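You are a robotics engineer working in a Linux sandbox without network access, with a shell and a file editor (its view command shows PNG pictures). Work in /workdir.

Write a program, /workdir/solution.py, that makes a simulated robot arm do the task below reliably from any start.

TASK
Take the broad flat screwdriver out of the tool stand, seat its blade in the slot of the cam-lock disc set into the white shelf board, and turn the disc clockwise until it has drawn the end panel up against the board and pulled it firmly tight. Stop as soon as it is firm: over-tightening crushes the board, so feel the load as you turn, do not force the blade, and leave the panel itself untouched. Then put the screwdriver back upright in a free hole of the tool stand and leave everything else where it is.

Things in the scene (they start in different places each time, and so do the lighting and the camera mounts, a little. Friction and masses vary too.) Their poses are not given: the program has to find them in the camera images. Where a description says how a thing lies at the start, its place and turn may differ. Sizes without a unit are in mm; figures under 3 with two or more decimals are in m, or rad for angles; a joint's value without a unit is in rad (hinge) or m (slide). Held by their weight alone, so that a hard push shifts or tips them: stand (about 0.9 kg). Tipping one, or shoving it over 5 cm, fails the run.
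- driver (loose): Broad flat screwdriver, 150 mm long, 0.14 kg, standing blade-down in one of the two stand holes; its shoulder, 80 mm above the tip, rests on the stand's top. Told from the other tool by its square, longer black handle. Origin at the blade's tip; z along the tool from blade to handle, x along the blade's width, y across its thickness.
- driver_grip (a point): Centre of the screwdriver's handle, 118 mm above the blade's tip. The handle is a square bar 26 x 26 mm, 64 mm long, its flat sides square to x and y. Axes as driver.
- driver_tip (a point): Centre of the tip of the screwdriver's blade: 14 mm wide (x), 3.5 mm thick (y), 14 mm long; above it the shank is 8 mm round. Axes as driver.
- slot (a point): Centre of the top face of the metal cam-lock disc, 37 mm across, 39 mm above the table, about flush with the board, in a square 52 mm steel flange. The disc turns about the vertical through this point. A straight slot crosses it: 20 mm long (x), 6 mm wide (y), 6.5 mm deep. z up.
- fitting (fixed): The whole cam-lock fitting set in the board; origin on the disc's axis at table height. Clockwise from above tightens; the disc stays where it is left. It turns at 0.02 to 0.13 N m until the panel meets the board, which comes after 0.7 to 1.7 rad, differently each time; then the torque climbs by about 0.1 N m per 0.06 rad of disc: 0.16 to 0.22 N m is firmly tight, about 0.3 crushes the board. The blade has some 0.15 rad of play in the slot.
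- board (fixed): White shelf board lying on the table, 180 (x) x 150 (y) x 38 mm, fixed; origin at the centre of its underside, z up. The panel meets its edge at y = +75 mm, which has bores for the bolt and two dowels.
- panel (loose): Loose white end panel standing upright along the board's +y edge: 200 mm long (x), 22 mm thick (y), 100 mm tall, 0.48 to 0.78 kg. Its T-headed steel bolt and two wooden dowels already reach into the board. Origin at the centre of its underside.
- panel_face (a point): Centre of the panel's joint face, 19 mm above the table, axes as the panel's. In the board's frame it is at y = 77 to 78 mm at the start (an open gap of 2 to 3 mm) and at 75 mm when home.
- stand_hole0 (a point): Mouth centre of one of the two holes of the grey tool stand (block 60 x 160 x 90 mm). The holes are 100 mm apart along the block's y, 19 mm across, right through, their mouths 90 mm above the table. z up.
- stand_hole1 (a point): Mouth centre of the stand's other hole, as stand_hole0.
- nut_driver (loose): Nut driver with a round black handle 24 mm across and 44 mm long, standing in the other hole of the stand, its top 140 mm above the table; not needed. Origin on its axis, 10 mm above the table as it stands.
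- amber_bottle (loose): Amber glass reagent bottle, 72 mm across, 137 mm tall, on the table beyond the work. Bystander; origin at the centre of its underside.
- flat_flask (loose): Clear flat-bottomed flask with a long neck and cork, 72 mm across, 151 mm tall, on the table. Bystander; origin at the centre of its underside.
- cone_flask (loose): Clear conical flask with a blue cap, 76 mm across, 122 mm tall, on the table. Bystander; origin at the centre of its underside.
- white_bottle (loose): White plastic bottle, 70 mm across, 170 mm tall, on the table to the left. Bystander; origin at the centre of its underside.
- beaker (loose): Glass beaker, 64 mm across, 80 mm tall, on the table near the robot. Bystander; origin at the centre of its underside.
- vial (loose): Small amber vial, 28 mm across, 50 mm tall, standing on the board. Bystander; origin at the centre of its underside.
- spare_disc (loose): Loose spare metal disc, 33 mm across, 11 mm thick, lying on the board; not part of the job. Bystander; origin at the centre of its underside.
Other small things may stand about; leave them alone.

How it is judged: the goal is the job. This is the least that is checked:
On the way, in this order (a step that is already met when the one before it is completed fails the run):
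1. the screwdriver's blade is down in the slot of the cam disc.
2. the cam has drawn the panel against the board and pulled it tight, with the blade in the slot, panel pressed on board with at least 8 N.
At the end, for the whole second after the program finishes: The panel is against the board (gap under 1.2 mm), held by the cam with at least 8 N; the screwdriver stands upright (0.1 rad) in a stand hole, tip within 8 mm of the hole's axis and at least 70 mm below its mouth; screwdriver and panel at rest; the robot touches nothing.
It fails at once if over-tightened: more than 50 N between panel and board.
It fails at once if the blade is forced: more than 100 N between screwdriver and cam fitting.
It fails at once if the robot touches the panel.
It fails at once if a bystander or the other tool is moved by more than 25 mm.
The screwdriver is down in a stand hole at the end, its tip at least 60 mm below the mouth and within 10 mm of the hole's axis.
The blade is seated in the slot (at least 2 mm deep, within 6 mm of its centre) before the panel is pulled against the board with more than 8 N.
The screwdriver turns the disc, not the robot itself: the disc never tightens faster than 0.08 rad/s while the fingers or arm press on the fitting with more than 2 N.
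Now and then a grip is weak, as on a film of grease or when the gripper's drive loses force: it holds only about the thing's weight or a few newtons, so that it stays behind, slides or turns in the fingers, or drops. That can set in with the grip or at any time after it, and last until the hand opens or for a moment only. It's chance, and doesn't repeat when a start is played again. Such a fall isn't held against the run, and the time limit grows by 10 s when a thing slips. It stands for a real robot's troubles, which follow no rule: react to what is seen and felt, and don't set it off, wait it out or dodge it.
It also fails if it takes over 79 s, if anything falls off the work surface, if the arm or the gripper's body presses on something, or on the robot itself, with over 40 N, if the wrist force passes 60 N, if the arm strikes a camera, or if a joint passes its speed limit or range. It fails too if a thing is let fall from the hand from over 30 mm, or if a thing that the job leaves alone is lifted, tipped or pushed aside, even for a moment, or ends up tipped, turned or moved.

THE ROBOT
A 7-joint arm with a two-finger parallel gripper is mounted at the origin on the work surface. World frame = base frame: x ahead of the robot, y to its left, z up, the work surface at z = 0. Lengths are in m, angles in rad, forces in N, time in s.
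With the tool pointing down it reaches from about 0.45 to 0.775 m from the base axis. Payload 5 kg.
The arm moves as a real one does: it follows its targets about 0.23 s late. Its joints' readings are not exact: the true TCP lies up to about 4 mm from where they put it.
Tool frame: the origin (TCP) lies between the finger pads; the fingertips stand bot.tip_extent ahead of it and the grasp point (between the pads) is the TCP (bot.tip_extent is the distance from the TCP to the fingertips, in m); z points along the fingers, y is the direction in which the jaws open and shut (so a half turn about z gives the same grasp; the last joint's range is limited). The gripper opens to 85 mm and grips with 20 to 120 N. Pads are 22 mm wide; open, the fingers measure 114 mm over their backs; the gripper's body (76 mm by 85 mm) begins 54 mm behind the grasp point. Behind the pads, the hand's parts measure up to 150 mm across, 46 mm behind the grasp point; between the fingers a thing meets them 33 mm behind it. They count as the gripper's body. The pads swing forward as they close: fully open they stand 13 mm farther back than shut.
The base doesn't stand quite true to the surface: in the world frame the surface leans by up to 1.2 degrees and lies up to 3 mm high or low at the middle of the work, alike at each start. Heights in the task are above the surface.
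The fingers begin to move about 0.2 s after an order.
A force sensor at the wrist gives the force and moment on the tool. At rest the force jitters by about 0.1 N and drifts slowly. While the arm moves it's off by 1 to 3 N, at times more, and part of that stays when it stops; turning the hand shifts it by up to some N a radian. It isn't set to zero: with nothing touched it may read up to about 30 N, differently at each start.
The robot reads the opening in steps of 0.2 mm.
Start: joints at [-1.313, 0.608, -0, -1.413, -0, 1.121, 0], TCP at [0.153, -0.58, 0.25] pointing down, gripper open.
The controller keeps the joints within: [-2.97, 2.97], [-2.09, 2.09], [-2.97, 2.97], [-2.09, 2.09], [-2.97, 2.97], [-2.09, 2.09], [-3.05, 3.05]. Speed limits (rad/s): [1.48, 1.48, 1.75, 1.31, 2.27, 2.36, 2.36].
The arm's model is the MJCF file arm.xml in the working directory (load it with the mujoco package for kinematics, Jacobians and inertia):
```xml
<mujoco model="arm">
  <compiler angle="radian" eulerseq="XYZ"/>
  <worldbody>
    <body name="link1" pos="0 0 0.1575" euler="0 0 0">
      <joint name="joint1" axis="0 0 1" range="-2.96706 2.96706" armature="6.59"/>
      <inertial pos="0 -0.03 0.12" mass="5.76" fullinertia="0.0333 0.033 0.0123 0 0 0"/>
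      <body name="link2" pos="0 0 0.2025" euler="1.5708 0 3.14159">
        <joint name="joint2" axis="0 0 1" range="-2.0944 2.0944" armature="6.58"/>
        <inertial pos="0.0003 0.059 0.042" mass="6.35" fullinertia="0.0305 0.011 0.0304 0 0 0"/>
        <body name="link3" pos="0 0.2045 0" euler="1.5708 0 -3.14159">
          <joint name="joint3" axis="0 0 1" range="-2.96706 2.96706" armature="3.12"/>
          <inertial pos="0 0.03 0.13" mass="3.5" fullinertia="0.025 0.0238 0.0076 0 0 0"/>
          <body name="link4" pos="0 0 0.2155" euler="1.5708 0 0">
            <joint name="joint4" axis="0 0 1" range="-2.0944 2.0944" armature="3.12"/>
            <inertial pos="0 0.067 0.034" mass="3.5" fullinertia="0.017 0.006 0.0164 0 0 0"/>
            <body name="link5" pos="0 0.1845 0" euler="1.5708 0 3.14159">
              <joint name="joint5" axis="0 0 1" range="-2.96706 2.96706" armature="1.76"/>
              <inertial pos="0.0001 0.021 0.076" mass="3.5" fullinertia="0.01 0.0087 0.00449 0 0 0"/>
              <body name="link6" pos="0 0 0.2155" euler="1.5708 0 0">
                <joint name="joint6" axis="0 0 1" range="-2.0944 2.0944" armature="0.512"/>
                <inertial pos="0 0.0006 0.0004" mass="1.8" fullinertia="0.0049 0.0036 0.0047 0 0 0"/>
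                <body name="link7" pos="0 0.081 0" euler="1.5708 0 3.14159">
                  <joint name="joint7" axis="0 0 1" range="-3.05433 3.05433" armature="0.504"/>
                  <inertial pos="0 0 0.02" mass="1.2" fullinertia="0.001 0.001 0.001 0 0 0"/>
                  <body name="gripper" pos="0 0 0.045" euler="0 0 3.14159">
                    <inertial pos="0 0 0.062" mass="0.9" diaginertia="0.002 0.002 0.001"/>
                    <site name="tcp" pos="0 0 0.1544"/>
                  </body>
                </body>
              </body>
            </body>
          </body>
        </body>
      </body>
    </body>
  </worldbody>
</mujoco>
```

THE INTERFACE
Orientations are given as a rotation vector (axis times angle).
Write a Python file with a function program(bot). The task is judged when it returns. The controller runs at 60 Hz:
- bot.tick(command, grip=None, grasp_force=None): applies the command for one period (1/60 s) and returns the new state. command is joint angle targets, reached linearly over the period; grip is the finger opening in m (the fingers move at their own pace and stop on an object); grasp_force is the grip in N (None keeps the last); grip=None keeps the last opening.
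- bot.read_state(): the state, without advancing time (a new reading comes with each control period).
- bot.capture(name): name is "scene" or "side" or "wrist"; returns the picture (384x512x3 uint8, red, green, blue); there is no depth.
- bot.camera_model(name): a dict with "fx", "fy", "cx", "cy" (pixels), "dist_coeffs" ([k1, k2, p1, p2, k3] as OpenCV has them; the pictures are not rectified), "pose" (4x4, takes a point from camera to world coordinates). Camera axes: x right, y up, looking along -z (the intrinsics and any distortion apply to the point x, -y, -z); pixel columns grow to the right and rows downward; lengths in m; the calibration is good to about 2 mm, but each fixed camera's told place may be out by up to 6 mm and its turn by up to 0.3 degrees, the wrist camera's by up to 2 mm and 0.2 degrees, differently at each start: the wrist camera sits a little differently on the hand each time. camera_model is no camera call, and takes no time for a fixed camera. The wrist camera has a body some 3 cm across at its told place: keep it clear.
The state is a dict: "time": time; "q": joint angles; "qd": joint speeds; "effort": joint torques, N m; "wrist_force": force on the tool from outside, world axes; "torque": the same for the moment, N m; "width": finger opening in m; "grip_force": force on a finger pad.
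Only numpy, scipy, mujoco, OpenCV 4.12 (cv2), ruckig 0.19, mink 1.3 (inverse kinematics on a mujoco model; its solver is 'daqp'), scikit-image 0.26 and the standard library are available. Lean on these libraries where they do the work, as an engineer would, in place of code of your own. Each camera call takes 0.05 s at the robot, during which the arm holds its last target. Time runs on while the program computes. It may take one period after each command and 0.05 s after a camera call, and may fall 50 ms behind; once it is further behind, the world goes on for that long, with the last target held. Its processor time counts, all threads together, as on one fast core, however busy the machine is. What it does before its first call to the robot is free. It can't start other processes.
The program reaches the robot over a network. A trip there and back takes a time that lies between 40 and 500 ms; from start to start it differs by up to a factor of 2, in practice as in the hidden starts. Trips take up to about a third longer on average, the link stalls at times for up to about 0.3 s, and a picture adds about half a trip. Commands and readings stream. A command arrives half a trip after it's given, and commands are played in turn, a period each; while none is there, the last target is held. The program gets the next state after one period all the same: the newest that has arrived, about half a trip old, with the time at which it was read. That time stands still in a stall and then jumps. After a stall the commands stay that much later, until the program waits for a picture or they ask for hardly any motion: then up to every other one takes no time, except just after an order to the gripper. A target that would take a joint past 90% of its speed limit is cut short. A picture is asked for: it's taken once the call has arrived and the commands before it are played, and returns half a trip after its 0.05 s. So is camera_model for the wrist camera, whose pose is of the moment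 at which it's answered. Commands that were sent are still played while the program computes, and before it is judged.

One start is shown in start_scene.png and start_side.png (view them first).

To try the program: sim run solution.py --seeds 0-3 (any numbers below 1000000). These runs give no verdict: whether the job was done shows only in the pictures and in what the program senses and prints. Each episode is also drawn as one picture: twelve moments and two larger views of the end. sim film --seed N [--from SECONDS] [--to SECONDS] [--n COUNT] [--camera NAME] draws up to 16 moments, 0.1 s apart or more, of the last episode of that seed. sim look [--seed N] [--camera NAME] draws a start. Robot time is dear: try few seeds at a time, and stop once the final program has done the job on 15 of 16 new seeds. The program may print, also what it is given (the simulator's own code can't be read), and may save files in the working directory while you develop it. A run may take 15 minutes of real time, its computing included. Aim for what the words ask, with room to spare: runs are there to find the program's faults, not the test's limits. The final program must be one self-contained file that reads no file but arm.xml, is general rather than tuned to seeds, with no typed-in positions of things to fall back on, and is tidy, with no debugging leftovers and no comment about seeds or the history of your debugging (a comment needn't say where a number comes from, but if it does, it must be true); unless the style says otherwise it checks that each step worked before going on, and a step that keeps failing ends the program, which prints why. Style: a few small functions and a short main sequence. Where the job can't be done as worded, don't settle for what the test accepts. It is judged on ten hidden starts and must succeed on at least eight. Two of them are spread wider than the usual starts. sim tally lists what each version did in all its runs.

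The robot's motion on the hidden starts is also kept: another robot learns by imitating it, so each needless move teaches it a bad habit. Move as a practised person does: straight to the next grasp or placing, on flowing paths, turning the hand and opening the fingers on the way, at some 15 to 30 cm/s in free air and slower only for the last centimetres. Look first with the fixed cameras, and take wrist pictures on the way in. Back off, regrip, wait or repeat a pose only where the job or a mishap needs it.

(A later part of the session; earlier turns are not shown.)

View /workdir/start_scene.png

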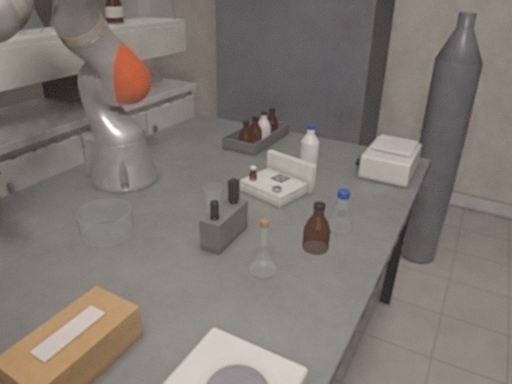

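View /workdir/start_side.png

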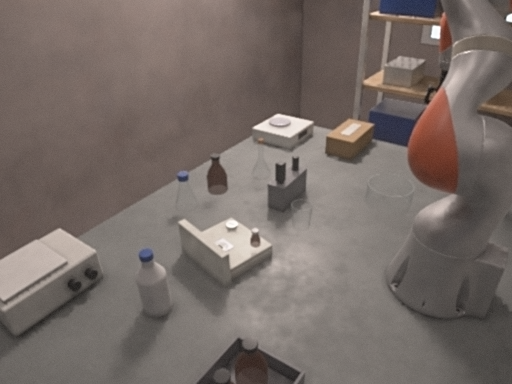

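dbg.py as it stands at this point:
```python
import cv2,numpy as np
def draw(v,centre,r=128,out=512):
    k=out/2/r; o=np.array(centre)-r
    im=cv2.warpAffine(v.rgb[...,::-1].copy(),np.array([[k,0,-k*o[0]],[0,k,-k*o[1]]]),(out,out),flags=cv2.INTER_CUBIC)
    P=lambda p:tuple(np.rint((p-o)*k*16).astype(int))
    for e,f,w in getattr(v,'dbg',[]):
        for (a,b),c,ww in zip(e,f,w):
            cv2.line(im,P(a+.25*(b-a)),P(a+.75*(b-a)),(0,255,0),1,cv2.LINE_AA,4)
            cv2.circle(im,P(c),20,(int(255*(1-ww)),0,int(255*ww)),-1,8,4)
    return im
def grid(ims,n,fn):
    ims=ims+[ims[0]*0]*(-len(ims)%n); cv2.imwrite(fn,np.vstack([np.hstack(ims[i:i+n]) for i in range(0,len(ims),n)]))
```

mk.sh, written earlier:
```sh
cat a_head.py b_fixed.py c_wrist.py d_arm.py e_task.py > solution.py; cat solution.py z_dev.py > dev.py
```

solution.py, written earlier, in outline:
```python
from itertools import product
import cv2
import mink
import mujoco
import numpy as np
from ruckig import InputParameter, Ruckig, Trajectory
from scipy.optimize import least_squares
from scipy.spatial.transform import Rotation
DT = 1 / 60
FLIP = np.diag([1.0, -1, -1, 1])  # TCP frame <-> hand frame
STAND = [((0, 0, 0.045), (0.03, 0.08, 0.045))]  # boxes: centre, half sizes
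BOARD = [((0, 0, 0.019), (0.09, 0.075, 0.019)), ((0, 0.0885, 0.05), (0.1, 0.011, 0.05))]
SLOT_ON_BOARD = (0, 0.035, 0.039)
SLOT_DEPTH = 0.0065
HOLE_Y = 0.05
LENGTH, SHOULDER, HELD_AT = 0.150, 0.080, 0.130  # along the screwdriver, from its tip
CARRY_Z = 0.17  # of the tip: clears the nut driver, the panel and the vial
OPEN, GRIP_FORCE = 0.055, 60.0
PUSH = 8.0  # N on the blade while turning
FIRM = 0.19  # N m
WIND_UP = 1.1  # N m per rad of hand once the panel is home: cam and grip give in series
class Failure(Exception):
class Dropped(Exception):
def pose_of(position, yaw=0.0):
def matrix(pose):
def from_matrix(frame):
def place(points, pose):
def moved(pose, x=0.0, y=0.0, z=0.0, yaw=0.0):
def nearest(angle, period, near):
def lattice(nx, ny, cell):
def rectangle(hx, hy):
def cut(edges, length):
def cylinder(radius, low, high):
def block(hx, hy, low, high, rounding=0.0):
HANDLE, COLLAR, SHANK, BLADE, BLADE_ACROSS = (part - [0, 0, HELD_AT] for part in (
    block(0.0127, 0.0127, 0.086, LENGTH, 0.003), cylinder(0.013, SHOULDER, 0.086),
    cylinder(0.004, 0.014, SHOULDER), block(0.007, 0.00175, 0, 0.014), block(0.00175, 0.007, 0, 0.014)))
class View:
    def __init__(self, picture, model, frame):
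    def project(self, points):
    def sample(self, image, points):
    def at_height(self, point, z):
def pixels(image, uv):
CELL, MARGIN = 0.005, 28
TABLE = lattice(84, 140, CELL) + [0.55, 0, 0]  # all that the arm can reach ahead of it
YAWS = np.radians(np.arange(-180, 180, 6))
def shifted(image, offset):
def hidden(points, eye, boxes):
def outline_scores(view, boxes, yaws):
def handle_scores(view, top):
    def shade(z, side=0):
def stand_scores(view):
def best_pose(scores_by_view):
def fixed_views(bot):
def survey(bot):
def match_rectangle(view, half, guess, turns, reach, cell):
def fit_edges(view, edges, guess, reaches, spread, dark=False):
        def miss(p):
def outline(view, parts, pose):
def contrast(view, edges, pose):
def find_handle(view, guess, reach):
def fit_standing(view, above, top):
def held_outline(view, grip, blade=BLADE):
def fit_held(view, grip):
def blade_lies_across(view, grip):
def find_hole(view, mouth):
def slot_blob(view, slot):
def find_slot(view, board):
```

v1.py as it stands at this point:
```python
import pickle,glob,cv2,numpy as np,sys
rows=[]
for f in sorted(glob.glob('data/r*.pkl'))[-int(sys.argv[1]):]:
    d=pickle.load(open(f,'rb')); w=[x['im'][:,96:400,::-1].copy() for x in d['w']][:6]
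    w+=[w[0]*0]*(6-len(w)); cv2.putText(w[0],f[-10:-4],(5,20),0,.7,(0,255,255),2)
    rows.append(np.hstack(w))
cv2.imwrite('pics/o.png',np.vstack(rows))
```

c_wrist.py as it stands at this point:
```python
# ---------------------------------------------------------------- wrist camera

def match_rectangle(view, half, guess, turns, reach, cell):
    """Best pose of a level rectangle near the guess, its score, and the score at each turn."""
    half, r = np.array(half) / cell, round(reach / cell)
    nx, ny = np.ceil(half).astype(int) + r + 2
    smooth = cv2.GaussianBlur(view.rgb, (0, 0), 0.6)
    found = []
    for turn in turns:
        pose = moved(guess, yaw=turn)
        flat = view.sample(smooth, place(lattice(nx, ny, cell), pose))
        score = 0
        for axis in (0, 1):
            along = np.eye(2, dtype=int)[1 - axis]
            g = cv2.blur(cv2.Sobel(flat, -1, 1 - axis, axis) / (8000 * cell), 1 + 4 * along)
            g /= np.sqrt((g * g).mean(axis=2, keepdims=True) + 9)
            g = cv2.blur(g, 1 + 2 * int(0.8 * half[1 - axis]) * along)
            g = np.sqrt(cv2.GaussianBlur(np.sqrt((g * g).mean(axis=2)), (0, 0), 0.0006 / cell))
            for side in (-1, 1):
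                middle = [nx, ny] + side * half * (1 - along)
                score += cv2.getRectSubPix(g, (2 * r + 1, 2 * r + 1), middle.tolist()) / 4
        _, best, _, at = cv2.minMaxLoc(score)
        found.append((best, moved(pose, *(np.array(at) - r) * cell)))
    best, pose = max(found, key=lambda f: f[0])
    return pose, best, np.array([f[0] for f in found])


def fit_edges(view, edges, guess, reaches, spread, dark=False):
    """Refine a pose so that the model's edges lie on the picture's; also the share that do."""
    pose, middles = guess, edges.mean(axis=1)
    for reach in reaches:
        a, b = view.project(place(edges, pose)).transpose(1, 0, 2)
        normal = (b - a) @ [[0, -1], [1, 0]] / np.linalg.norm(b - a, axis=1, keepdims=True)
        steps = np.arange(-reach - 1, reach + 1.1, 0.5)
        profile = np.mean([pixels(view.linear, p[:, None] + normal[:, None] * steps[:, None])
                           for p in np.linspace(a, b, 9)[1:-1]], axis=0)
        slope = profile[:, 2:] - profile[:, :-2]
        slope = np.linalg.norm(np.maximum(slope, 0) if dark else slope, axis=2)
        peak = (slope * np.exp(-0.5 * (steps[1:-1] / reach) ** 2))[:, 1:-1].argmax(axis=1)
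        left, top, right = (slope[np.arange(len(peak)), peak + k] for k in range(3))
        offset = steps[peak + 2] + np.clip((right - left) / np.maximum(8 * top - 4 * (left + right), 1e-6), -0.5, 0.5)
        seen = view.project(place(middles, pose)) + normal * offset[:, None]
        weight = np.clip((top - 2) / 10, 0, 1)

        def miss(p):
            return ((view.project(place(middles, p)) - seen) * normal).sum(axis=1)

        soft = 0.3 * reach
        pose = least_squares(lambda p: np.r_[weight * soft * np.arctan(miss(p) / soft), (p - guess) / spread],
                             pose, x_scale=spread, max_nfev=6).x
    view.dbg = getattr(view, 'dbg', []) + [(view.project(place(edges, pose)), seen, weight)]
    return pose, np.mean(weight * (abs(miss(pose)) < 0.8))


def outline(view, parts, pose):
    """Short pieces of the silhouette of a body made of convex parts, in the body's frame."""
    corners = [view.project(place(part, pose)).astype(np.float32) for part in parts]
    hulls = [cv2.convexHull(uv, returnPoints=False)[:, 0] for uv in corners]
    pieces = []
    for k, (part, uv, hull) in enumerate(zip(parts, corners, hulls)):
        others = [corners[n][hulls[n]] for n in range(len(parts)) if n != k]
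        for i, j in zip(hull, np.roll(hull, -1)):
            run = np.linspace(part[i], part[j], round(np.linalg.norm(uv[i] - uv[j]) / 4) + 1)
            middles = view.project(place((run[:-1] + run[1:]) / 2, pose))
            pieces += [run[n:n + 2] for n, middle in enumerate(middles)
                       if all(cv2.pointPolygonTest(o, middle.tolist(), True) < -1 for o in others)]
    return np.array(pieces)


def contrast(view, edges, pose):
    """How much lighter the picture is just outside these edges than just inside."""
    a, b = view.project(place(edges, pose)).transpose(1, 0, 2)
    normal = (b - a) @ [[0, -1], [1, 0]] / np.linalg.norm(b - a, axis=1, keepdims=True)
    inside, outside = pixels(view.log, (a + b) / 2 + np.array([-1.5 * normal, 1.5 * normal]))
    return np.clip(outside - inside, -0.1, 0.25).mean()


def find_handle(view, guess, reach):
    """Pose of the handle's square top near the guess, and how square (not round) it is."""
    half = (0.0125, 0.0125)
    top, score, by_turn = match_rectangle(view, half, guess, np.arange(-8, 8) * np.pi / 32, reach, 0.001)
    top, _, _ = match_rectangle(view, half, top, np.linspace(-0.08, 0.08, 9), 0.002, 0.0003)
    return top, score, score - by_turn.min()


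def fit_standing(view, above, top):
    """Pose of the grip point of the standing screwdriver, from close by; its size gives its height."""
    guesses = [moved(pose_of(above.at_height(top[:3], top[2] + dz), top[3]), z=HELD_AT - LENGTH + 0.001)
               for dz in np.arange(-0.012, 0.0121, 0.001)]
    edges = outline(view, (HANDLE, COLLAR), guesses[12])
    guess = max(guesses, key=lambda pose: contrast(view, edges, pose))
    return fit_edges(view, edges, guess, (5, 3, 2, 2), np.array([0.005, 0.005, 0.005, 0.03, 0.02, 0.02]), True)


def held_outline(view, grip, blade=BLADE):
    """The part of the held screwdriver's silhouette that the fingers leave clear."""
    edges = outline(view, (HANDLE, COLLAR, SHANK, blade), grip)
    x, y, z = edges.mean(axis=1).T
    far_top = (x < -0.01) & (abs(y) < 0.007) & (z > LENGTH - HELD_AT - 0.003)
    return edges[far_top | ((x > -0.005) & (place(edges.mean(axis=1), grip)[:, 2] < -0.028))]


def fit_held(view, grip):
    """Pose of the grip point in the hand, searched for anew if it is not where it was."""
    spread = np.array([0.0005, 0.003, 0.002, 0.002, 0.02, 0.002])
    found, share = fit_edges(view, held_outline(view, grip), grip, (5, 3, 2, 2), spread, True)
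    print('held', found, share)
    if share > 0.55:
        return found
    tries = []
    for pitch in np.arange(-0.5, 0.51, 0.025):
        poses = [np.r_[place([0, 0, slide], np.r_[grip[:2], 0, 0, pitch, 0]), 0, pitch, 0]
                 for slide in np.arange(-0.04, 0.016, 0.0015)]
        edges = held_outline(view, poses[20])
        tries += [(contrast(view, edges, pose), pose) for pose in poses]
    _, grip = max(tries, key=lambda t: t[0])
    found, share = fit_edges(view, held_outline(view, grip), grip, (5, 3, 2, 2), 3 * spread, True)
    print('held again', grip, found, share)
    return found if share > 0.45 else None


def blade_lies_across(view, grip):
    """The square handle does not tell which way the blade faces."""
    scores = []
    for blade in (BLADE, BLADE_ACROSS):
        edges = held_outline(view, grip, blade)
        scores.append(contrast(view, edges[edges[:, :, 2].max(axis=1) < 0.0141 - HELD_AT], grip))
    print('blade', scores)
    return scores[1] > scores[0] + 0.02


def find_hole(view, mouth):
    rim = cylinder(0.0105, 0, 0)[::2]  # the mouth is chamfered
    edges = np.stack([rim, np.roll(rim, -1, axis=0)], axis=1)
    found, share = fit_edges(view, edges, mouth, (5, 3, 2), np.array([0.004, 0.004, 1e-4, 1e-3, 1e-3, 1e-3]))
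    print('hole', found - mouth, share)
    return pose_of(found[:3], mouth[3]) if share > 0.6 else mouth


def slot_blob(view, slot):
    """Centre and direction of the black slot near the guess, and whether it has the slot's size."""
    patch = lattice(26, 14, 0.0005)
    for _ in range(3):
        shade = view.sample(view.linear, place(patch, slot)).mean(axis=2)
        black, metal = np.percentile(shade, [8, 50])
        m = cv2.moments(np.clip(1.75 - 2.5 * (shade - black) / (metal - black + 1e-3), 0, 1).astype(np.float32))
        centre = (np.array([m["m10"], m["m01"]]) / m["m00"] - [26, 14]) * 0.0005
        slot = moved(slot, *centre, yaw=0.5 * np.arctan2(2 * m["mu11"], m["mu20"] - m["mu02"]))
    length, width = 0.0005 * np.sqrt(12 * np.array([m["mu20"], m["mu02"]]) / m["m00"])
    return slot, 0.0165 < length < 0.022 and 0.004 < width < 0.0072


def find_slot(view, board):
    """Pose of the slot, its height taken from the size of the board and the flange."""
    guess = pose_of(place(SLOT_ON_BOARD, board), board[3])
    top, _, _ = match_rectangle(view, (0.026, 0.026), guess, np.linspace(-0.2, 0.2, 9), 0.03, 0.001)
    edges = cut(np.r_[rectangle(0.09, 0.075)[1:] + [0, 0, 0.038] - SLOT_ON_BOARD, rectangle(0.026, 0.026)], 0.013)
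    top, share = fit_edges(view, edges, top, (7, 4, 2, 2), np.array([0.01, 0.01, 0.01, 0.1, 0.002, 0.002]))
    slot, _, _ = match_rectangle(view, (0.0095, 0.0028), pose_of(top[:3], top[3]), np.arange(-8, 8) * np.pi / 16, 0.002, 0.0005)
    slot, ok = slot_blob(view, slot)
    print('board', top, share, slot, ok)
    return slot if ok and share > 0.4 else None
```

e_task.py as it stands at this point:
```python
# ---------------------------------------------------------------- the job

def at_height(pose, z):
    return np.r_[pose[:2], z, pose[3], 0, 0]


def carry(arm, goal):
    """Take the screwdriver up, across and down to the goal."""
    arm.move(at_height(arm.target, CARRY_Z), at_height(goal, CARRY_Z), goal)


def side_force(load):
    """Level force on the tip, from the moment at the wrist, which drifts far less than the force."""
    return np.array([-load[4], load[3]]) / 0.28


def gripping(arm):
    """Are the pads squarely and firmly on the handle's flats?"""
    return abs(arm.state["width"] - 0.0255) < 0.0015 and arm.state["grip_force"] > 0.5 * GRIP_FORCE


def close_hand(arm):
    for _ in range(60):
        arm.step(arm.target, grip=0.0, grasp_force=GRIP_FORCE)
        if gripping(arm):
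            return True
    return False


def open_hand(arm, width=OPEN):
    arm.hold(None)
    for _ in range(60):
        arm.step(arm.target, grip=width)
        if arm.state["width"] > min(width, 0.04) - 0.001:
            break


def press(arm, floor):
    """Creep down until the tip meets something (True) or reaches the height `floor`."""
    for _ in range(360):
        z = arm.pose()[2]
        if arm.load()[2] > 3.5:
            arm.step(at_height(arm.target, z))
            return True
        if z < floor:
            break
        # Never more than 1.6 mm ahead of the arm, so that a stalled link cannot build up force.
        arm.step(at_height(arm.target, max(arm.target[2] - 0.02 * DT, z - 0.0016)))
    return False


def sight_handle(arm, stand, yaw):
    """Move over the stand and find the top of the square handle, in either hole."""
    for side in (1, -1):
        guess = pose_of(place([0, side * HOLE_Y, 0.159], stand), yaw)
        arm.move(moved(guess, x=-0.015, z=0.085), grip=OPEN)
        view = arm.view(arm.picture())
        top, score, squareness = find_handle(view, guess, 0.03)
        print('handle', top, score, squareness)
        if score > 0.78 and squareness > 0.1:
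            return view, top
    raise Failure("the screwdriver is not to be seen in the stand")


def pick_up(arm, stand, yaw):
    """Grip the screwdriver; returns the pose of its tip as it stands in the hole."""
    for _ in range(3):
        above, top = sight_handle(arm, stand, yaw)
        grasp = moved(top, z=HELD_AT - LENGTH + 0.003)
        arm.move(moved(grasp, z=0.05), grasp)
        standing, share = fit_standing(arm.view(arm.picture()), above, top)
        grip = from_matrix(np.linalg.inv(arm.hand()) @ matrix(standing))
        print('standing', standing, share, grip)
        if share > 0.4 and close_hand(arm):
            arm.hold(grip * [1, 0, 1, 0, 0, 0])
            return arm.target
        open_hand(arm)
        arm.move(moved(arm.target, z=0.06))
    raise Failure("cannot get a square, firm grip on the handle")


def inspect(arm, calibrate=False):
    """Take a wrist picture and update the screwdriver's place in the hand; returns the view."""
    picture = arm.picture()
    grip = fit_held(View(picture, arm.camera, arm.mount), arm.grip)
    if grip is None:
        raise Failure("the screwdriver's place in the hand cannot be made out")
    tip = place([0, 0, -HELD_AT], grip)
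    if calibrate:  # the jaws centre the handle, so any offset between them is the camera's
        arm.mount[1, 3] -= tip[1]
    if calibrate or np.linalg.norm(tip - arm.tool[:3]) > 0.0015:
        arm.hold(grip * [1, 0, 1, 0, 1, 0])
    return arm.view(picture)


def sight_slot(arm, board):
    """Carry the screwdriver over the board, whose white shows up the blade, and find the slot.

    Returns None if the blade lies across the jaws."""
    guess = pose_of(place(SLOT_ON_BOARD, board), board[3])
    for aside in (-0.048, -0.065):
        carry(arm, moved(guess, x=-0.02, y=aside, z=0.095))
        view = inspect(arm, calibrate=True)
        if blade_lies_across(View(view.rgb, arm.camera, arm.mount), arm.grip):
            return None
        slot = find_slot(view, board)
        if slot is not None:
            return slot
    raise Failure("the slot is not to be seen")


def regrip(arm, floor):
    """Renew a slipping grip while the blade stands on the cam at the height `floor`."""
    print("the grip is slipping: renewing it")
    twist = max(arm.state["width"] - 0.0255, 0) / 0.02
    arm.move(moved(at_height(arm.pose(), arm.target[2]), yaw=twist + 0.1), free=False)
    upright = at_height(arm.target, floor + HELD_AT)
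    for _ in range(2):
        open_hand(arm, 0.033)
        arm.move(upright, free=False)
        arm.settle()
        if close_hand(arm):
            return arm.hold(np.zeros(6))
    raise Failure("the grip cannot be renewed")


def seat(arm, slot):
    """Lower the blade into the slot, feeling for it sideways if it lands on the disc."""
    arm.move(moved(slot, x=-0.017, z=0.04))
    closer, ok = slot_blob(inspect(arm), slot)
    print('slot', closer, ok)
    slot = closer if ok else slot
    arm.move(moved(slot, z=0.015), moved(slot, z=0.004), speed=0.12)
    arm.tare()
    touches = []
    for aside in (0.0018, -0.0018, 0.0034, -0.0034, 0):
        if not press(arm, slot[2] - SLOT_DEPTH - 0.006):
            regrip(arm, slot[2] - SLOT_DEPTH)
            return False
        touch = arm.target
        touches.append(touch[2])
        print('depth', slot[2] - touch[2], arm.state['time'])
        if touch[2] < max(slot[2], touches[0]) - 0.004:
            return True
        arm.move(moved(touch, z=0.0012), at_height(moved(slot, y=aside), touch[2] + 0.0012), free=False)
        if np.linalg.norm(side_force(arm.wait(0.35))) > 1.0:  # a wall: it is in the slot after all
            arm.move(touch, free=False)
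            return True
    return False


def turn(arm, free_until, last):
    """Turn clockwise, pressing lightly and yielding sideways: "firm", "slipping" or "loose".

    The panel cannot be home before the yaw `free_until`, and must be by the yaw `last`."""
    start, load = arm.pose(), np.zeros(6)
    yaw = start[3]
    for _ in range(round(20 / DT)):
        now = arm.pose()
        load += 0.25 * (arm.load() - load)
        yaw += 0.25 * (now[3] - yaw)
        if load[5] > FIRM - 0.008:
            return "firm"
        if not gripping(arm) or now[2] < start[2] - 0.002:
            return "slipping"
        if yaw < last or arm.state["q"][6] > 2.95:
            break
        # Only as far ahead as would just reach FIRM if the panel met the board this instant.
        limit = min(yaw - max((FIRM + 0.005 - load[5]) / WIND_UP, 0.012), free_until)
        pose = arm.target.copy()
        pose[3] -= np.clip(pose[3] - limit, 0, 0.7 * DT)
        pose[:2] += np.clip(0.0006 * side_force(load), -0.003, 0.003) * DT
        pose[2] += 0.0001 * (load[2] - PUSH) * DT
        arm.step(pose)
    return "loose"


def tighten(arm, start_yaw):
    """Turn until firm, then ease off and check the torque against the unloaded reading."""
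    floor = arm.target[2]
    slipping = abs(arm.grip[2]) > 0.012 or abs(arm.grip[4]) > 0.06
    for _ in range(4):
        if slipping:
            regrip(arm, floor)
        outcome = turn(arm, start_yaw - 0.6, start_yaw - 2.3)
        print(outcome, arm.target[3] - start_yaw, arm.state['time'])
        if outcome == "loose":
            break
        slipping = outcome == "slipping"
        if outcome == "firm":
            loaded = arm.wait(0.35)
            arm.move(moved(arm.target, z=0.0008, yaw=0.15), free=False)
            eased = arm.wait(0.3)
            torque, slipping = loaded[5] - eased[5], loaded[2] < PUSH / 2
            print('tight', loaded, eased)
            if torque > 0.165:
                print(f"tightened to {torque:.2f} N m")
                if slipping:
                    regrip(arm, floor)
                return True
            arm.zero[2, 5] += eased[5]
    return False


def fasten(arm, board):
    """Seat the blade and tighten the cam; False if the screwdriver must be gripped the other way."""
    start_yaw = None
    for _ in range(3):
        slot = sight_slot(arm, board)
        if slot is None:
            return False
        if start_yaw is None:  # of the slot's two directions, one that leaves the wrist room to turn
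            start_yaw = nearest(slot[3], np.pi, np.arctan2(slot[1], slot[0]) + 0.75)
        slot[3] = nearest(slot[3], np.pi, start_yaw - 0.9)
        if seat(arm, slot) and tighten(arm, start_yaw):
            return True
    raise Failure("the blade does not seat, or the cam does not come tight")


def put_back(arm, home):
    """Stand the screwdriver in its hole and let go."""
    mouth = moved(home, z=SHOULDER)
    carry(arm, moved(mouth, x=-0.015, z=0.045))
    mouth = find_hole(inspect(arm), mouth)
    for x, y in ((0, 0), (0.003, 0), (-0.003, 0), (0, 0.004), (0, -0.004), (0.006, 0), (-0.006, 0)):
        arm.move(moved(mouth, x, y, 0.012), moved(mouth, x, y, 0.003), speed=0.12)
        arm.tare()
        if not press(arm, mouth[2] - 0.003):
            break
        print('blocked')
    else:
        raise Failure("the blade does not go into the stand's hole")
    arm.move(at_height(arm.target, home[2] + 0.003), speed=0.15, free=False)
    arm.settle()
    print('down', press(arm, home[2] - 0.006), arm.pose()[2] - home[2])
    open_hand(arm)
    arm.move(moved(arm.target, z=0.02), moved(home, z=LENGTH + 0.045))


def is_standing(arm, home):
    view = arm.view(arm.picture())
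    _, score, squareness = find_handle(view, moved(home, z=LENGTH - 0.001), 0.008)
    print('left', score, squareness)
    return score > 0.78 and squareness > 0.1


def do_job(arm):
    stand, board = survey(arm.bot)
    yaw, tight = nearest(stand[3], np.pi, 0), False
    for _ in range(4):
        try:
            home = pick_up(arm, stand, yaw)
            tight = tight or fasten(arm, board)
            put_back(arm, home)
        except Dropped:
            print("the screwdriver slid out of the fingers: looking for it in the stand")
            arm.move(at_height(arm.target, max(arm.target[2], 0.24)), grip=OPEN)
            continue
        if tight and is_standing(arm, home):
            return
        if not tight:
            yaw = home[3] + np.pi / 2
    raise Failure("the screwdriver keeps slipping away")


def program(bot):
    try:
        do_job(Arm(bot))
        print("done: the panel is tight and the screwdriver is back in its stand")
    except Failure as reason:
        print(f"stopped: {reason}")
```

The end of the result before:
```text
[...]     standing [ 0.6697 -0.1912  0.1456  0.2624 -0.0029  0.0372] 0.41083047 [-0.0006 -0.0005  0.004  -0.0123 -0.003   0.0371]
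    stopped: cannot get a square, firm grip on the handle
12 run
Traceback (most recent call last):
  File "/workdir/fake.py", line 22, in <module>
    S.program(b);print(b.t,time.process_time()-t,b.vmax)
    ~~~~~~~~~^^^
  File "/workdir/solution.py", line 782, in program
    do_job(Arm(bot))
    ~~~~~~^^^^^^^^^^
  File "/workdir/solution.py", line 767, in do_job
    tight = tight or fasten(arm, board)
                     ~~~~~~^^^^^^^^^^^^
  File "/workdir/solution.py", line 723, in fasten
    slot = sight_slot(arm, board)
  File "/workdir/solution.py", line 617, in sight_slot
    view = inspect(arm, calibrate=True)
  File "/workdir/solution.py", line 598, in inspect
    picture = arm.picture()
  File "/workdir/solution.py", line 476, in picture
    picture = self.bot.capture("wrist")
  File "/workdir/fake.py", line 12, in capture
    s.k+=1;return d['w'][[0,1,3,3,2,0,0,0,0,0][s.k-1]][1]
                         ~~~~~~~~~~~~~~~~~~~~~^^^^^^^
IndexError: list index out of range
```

```bash
cd /workdir; grep -A14 "seed 23: " log1.txt; grep -A26 "seed 27: " log1.txt | tail -14; cat > v1.py <<'E'
import pickle,glob,cv2,numpy as np,sys
from dbg import grid
ims=[]
for f in [x for x in sorted(glob.glob('data/r*.pkl')) if any(a in x for a in sys.argv[1:])]:
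    d=pickle.load(open(f,'rb'))
    for x in d['w']:
        im=x['im'][:,56:440,::-1].copy();cv2.putText(im,f[-10:-4]+' %.1f'%x['state']['time'],(5,20),0,.7,(0,255,255),2);ims.append(im)
grid(ims,5,'pics/o.png')
E
python v1.py 425313 511184; sim film --seed 27 --from 18 --to 30 --n 16 --camera scene
```

View /workdir/pics/o.png

```text
seed 23: ran (11.12 s, 0.66 s of it while the program computed)
  peaks (forces smoothed over 0.04 s; joint_speed as a share of its limit): {'wrist_N': 3.42, 'joint_speed': 0.34}
  printed:
    data/r216425313.pkl
    handle [ 0.5949 -0.2631  0.159   0.236   0.      0.    ] 0.9516557455062866 0.20286285877227783
    standing [ 0.5948 -0.2629  0.1431  0.2501  0.0078 -0.0285] 0.7414228 [-0.0001  0.0002  0.0015  0.0142  0.0076 -0.0286]
    held [-0.0001 -0.001   0.0013  0.      0.0093 -0.0002] 0.83870965
    blade [np.float32(0.18141289), np.float32(0.009947936)]
    board [ 0.6569  0.1849  0.036  -0.2791 -0.     -0.0001] 0.59686196 [ 0.6635  0.1912  0.036  -0.5947  0.      0.    ] False
    held [ 0.      0.0002  0.0014 -0.      0.011  -0.0003] 0.9032258
    blade [np.float32(0.18405104), np.float32(-0.016561106)]
    board [ 0.6568  0.1847  0.036  -0.2784 -0.     -0.    ] 0.5595012 [ 0.6627  0.1911  0.036  -1.0038  0.      0.    ] False
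    stopped: the slot is not to be seen
seed 24: ran (29.9 s, 0.7 s of it while the program computed)
  peaks (forces smoothed over 0.04 s; joint_speed as a share of its limit): {'wrist_N': 18.81, 'joint_speed': 0.52}
    tight [ 1.0715  0.5647  7.0217  0.0439 -0.031   0.1838] [ 0.9325  0.481  -1.3202  0.0858 -0.0208  0.0078]
    tightened to 0.18 N m
    held [-0.0006 -0.0008 -0.002  -0.      0.0082 -0.    ] 0.53333336
    held again [-0.0198  0.     -0.0351  0.      0.5     0.    ] [-0.0196 -0.0007 -0.0369 -0.0002  0.495   0.0004] 1.0
    hole [ 0.0002 -0.0001  0.     -0.      0.      0.    ] 1.0
    down False -0.006044184456813567
    left 0.7037235498428345 0.0782167911529541
    handle [ 0.6707 -0.1923  0.159   0.0982  0.      0.    ] 0.8125308752059937 0.10512518882751465
    standing [ 0.6721 -0.1915  0.151   0.1034  0.0131 -0.0155] 0.26834756 [ 0.0015  0.0007  0.0094  0.0052  0.0129 -0.0156]
    handle [ 0.6723 -0.1925  0.159   0.0382  0.      0.    ] 0.8274713158607483 0.10252600908279419
    standing [ 0.6713 -0.1929  0.1508  0.0468  0.0072 -0.0003] 0.3060182 [-0.001  -0.0004  0.0091  0.0086  0.007  -0.0004]
    handle [ 0.6701 -0.1906  0.159   0.2745  0.      0.    ] 0.8182773590087891 0.1140257716178894
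    standing [ 0.6697 -0.1912  0.1456  0.2624 -0.0029  0.0372] 0.41083047 [-0.0006 -0.0005  0.004  -0.0123 -0.003   0.0371]
    stopped: cannot get a square, firm grip on the handle
picture: /workdir/pics/part_0_27.png
```

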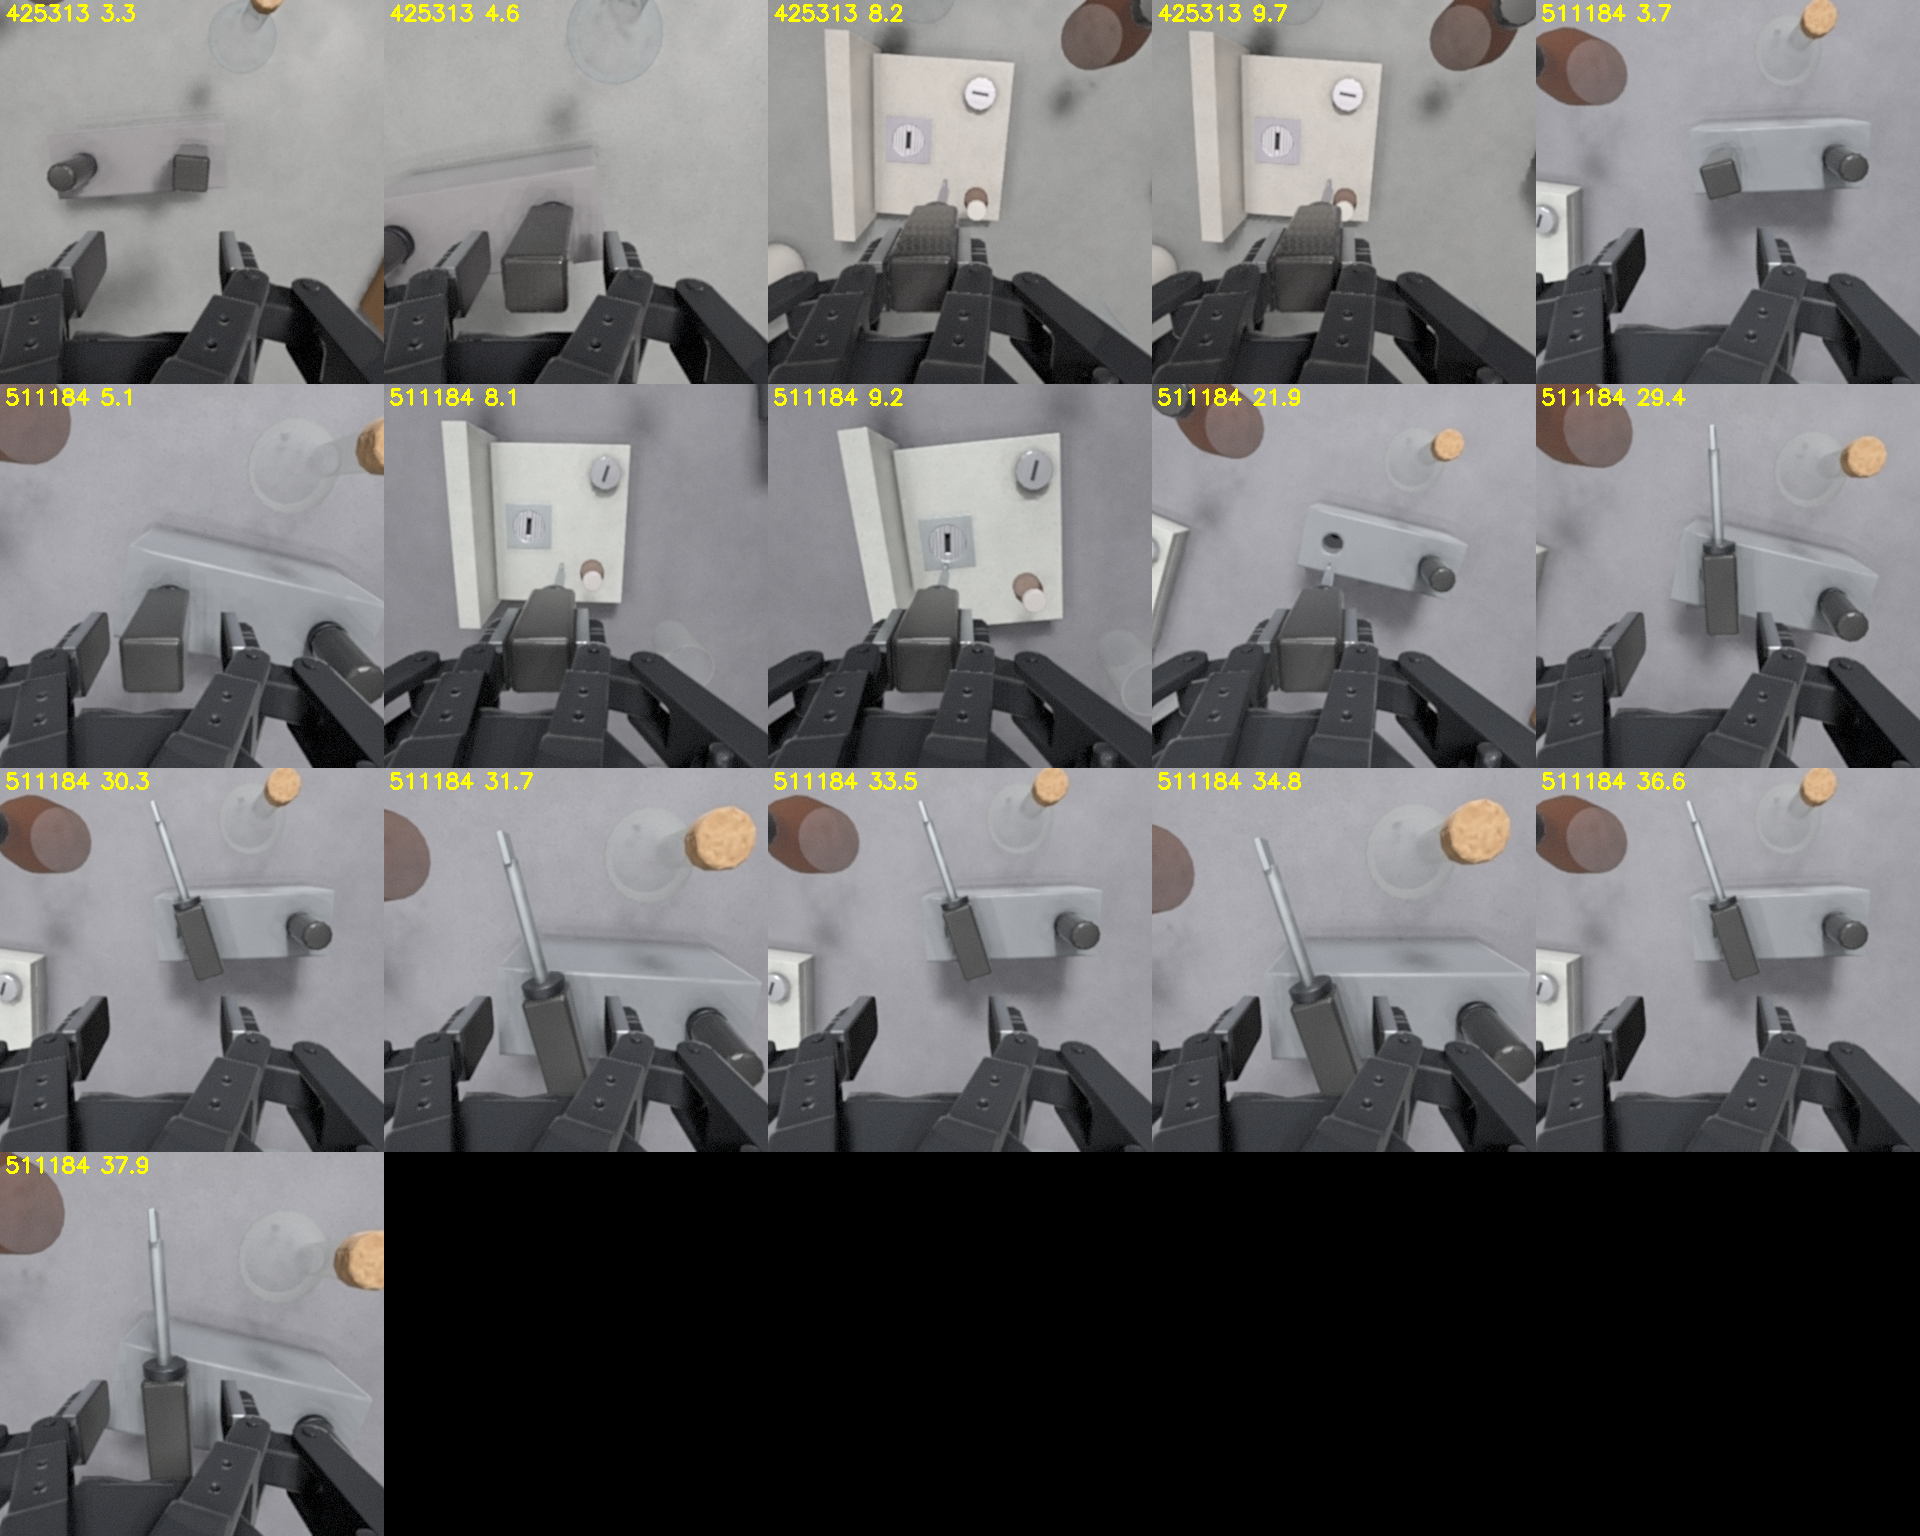

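```bash
cd /workdir; python - <<'E'
s=open('c_wrist.py').read()
a=s.index("def fit_held");b=s.index("def blade_lies")
s=s[:a]+'''def fit_held(view, grip):
    """Pose of the grip point in the hand, searched for anew if the tool has slid or swung."""
    def fit(guess, spread):
        found, share = fit_edges(view, held_outline(view, guess), guess, (5, 3, 2, 2), spread, True)
        return evidence(held_outline(view, found), found), share, found

    def evidence(edges, pose):
        return contrast(view, edges, pose) * len(edges)

    spread = np.array([0.0005, 0.003, 0.002, 0.002, 0.02, 0.002])
    score, share, found = fit(grip, spread)
    print('held', found, share, score)
    if share < 0.7:
        tries = []
        for pitch, near in product(np.arange(-0.4, 0.41, 0.025), (-0.03, -0.012, 0.006)):
            poses = [np.r_[place([0, 0, near + slide], np.r_[grip[:2], 0, 0, pitch, 0]), 0, pitch, 0]
                     for slide in np.arange(-0.009, 0.008, 0.0015)]
            edges = held_outline(view, poses[6])
            tries += [(evidence(edges, pose), pose) for pose in poses]
        other = fit(max(tries, key=lambda t: t[0])[1], 3 * spread)
        print('held again', other)
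        if other[0] > 1.2 * score:
            score, share, found = other
    return found if score > 2 else None


'''+s[b:]
a=s.index("def find_slot");b=s.index("    edges = cut(np.r_[rectangle(0.09")
s=s[:a]+'''def dark_spot(view, guess):
    """The point near the guess that is darkest against all that surrounds it."""
    patch = place(lattice(48, 48, 0.001), guess)
    shade = cv2.GaussianBlur(view.sample(view.log, patch), (0, 0), 1.5)
    ring = cv2.circle(np.zeros((29, 29), np.uint8), (14, 14), 14, 1)
    depth = cv2.GaussianBlur(cv2.erode(shade, ring) - shade, (0, 0), 3)[14:-14, 14:-14]
    return patch[14:-14, 14:-14][np.unravel_index(depth.argmax(), depth.shape)]


def find_slot(view, board):
    """Pose of the slot, its height taken from the size of the board and the flange."""
    spot = pose_of(dark_spot(view, pose_of(place(SLOT_ON_BOARD, board), board[3])), board[3])
    slot, _, _ = match_rectangle(view, (0.0095, 0.0028), spot, np.arange(-8, 8) * np.pi / 16, 0.005, 0.0005)
    slot, ok = slot_blob(view, slot)
    top, _, _ = match_rectangle(view, (0.026, 0.026), pose_of(slot[:3], board[3]), np.linspace(-0.2, 0.2, 11), 0.001, 0.001)
'''+'''    edges = cut(np.r_[rectangle(0.09, 0.075)[1:] + [0, 0, 0.038] - SLOT_ON_BOARD, rectangle(0.026, 0.026)], 0.013)
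    top, share = fit_edges(view, edges, top, (7, 4, 2, 2), np.array([0.002, 0.002, 0.01, 0.1, 0.002, 0.002]))
    print('board', top, share, slot, ok)
    return pose_of(view.at_height(slot[:3], top[2]), slot[3]) if ok and share > 0.4 else None


'''
open('c_wrist.py','w').write(s)
s=open('e_task.py').read()
s=s.replace("""    print('down', press(arm, home[2] - 0.006), arm.pose()[2] - home[2])
""","""    if not press(arm, home[2] + HELD_AT + arm.tool[2] - 0.018):
        raise Failure("the screwdriver does not come to rest on the stand")
    print('down', arm.pose()[2] - home[2])
""").replace("range(360)","range(round(12 / DT))")
open('e_task.py','w').write(s)
E
sh mk.sh; cat > t9.py <<'E'
import pickle,glob,sys,time
from solution import *
from dbg import *
np.set_printoptions(precision=4,suppress=True,linewidth=200)
ims=[]
for f in sorted(glob.glob('old/r216*.pkl'))+sorted(glob.glob('data/r*.pkl')):
    d=pickle.load(open(f,'rb'));W=d['w'];print(f)
    for k,w in enumerate(W):
        if w['grip'] is not None:
            t=time.process_time();fit_held(View(w['im'],w['m'],w['mount']),w['grip'])
            if time.process_time()-t>.1:print('   t',time.process_time()-t)
    v=View(W[2]['im'],W[2]['m'],W[2]['frame']);g=moved(W[2]['target'],x=.02,y=.048-.035)*[1,1,0,1,0,0]
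    s=find_slot(v,g);print('   off',None if s is None else (s[:2]-place(SLOT_ON_BOARD,g)[:2])*1000);ims.append(draw(v,(220,140),100,330))
grid(ims,5,'pics/o.png')
E
python t9.py 2>&1 | sed -E 's/^held \[.*\] /h /' | awk '/^h /{printf "  %.2f/%.1f",$2,$3;next}/^(old|data)/{printf "\n%s",substr($1,length($1)-9,6);next}{printf " %s",$0}'
```

View /workdir/pics/o.png

```text
 [ WARN:0@10.229] global loadsave.cpp:1063 imwrite_ Unsupported depth image for selected encoder is fallbacked to CV_8U.
000554  0.93/7.2  0.87/6.1  0.93/6.7 board [ 0.5242  0.1161  0.0358  0.1957  0.0002 -0.0001] 0.8527968 [0.5253 0.1155 0.039  0.1243 0.     0.    ] True    off [2.0987 6.8384]
000690  0.81/7.7  0.63/5.3 held again (np.float32(4.9862423), np.float32(0.70535946), array([-0.003 , -0.0003, -0.0042, -0.0001, -0.0219,  0.0038]))    t 0.9058014390000002  0.79/6.9 board [ 0.605   0.1529  0.0365  0.1903 -0.     -0.0001] 0.7315284 [0.6057 0.1544 0.039  0.1364 0.     0.    ] True    off [ 12.6045 -14.5749]
000770  0.97/6.4  0.89/6.2  0.96/6.5 board [ 0.5016  0.1878  0.0334 -0.2494  0.0001 -0.    ] 0.7592593 [ 0.5019  0.1864  0.039  -0.3327  0.      0.    ] True    off [ 4.1182 -6.7716]
037587  0.87/5.6  0.81/5.2  0.93/6.0 board [ 0.5807  0.2417  0.0345 -0.23    0.     -0.    ] 0.9192242 [ 0.5806  0.2405  0.039  -0.3242  0.      0.    ] True    off [ 8.0367 -7.92  ]
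058827  0.97/6.0  0.84/5.8  0.90/6.0 board [ 0.664   0.1181  0.0376 -0.1722 -0.0001 -0.0001] 0.6771121 [ 0.6644  0.119   0.039  -0.217   0.      0.    ] True    off [5.6101 4.4812]
059343  0.87/7.1  0.89/6.4  0.58/3.9 held again (np.float32(3.3357983), np.float32(0.36761764), array([-0.0004, -0.0006, -0.0018, -0.0003, -0.2265, -0.0008]))    t 1.103286959 board [ 0.6699  0.0591  0.0367  0.2451  0.0001 -0.0002] 0.9370695 [0.6705 0.059  0.039  0.2232 0.     0.    ] True    off [ 5.9443 -9.0265]
067406  0.93/6.3  0.81/5.2  0.93/5.4 board [ 0.48    0.243   0.0343 -0.3218  0.0001 -0.0001] 0.89997053 [ 0.4802  0.2419  0.039  -0.3581  0.      0.    ] True    off [ 4.1376 -0.392 ]
327250  0.97/6.9  0.91/6.9  0.93/7.2 board [ 0.5607  0.1391  0.0366 -0.1004  0.0001 -0.0001] 0.85605055 [ 0.5607  0.1389  0.039  -0.1347  0.      0.    ] True    off [1.7919 4.6563]
327554  1.00/7.5  0.90/6.6  0.90/6.3 board [ 0.5983  0.1885  0.0361 -0.3024  0.0001 -0.0002] 0.90998113 [ 0.5988  0.1879  0.039  -0.3414  0.      0.    ] True    off [ 2.7657 -4.7719]
327884  0.83/6.0  0.83/5.8  0.93/6.4 board [ 0.5745  0.2055  0.0349 -0.3174 -0.     -0.0001] 0.9311539 [ 0.5746  0.2047  0.039  -0.3646  0.      0.    ] True    off [-1.4726 -2.7156]
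328801  0.87/5.3  0.68/5.5 held again (np.float32(5.342106), np.float32(0.83870965), array([ 0.0011, -0.0002,  0.0034, -0.0001, -0.0033,  0.0021]))    t 0.771624021  0.77/6.7 board [ 0.5884  0.1424  0.0354 -0.112   0.0001 -0.    ] 0.89558417 [ 0.5888  0.1406  0.039  -0.2068  0.      0.    ] True    off [-5.306   1.5332]
412863  0.94/7.3  0.87/6.6  0.90/6.7 board [0.628  0.2394 0.0331 0.0118 0.0001 0.    ] 0.859583 [ 0.6291  0.2378  0.039  -0.0089  0.      0.    ] True    off [-1.7793 -6.1848]
419331  0.90/7.2  0.93/7.2  0.97/6.9 board [ 0.6061  0.2034  0.0352 -0.2918 -0.0001 -0.0001] 0.7407407 [ 0.6071  0.2038  0.039  -0.2991  0.      0.    ] True    off [11.0742 -8.7609]
423187  1.00/6.5  0.94/6.5  0.74/4.6 board [ 0.459   0.0634  0.0376  0.1054 -0.0001 -0.0001] 0.75321126 [0.46   0.0644 0.039  0.0578 0.     0.    ] True    off [ 3.403  -0.1799]
425313  0.84/7.0  0.90/6.2 board [ 0.6527  0.1707  0.0374 -0.2765 -0.     -0.0001] 0.82514334 [ 0.6536  0.1708  0.039  -0.3158  0.      0.    ] True    off [ 6.2294 -3.1526]
460348  0.97/5.7  0.70/4.7  0.89/5.5 board [ 0.4947  0.2248  0.0347  0.0022 -0.0001 -0.0001] 0.7638363 [ 0.4958  0.2246  0.039  -0.089   0.      0.    ] True    off [0.1926 0.3769]
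495574  0.97/6.7  0.87/5.6  0.70/4.4 board [ 0.4501  0.125   0.0362 -0.0962  0.0001 -0.    ] 0.8518519 [ 0.4499  0.1241  0.039  -0.1226  0.      0.    ] True    off [0.9488 4.915 ]
508406  1.00/7.2  0.97/7.1  0.97/6.9 board [ 0.6558  0.1005  0.0361  0.1404  0.0001 -0.0001] 0.8395561 [0.6572 0.1002 0.039  0.0407 0.     0.    ] True    off [ 0.3877 -4.157 ]
511184  0.93/6.2  0.90/5.9  0.53/2.8 held again (np.float32(3.090053), np.float32(0.37600937), array([-0.    , -0.0004, -0.0032, -0.0002, -0.1844, -0.0006]))    t 0.8251467009999995 board [ 0.5263  0.1131  0.0373 -0.1269 -0.0001 -0.0001] 0.87368816 [ 0.5276  0.113   0.039  -0.2255  0.      0.    ] True    off [ 3.708  -6.4676]
```

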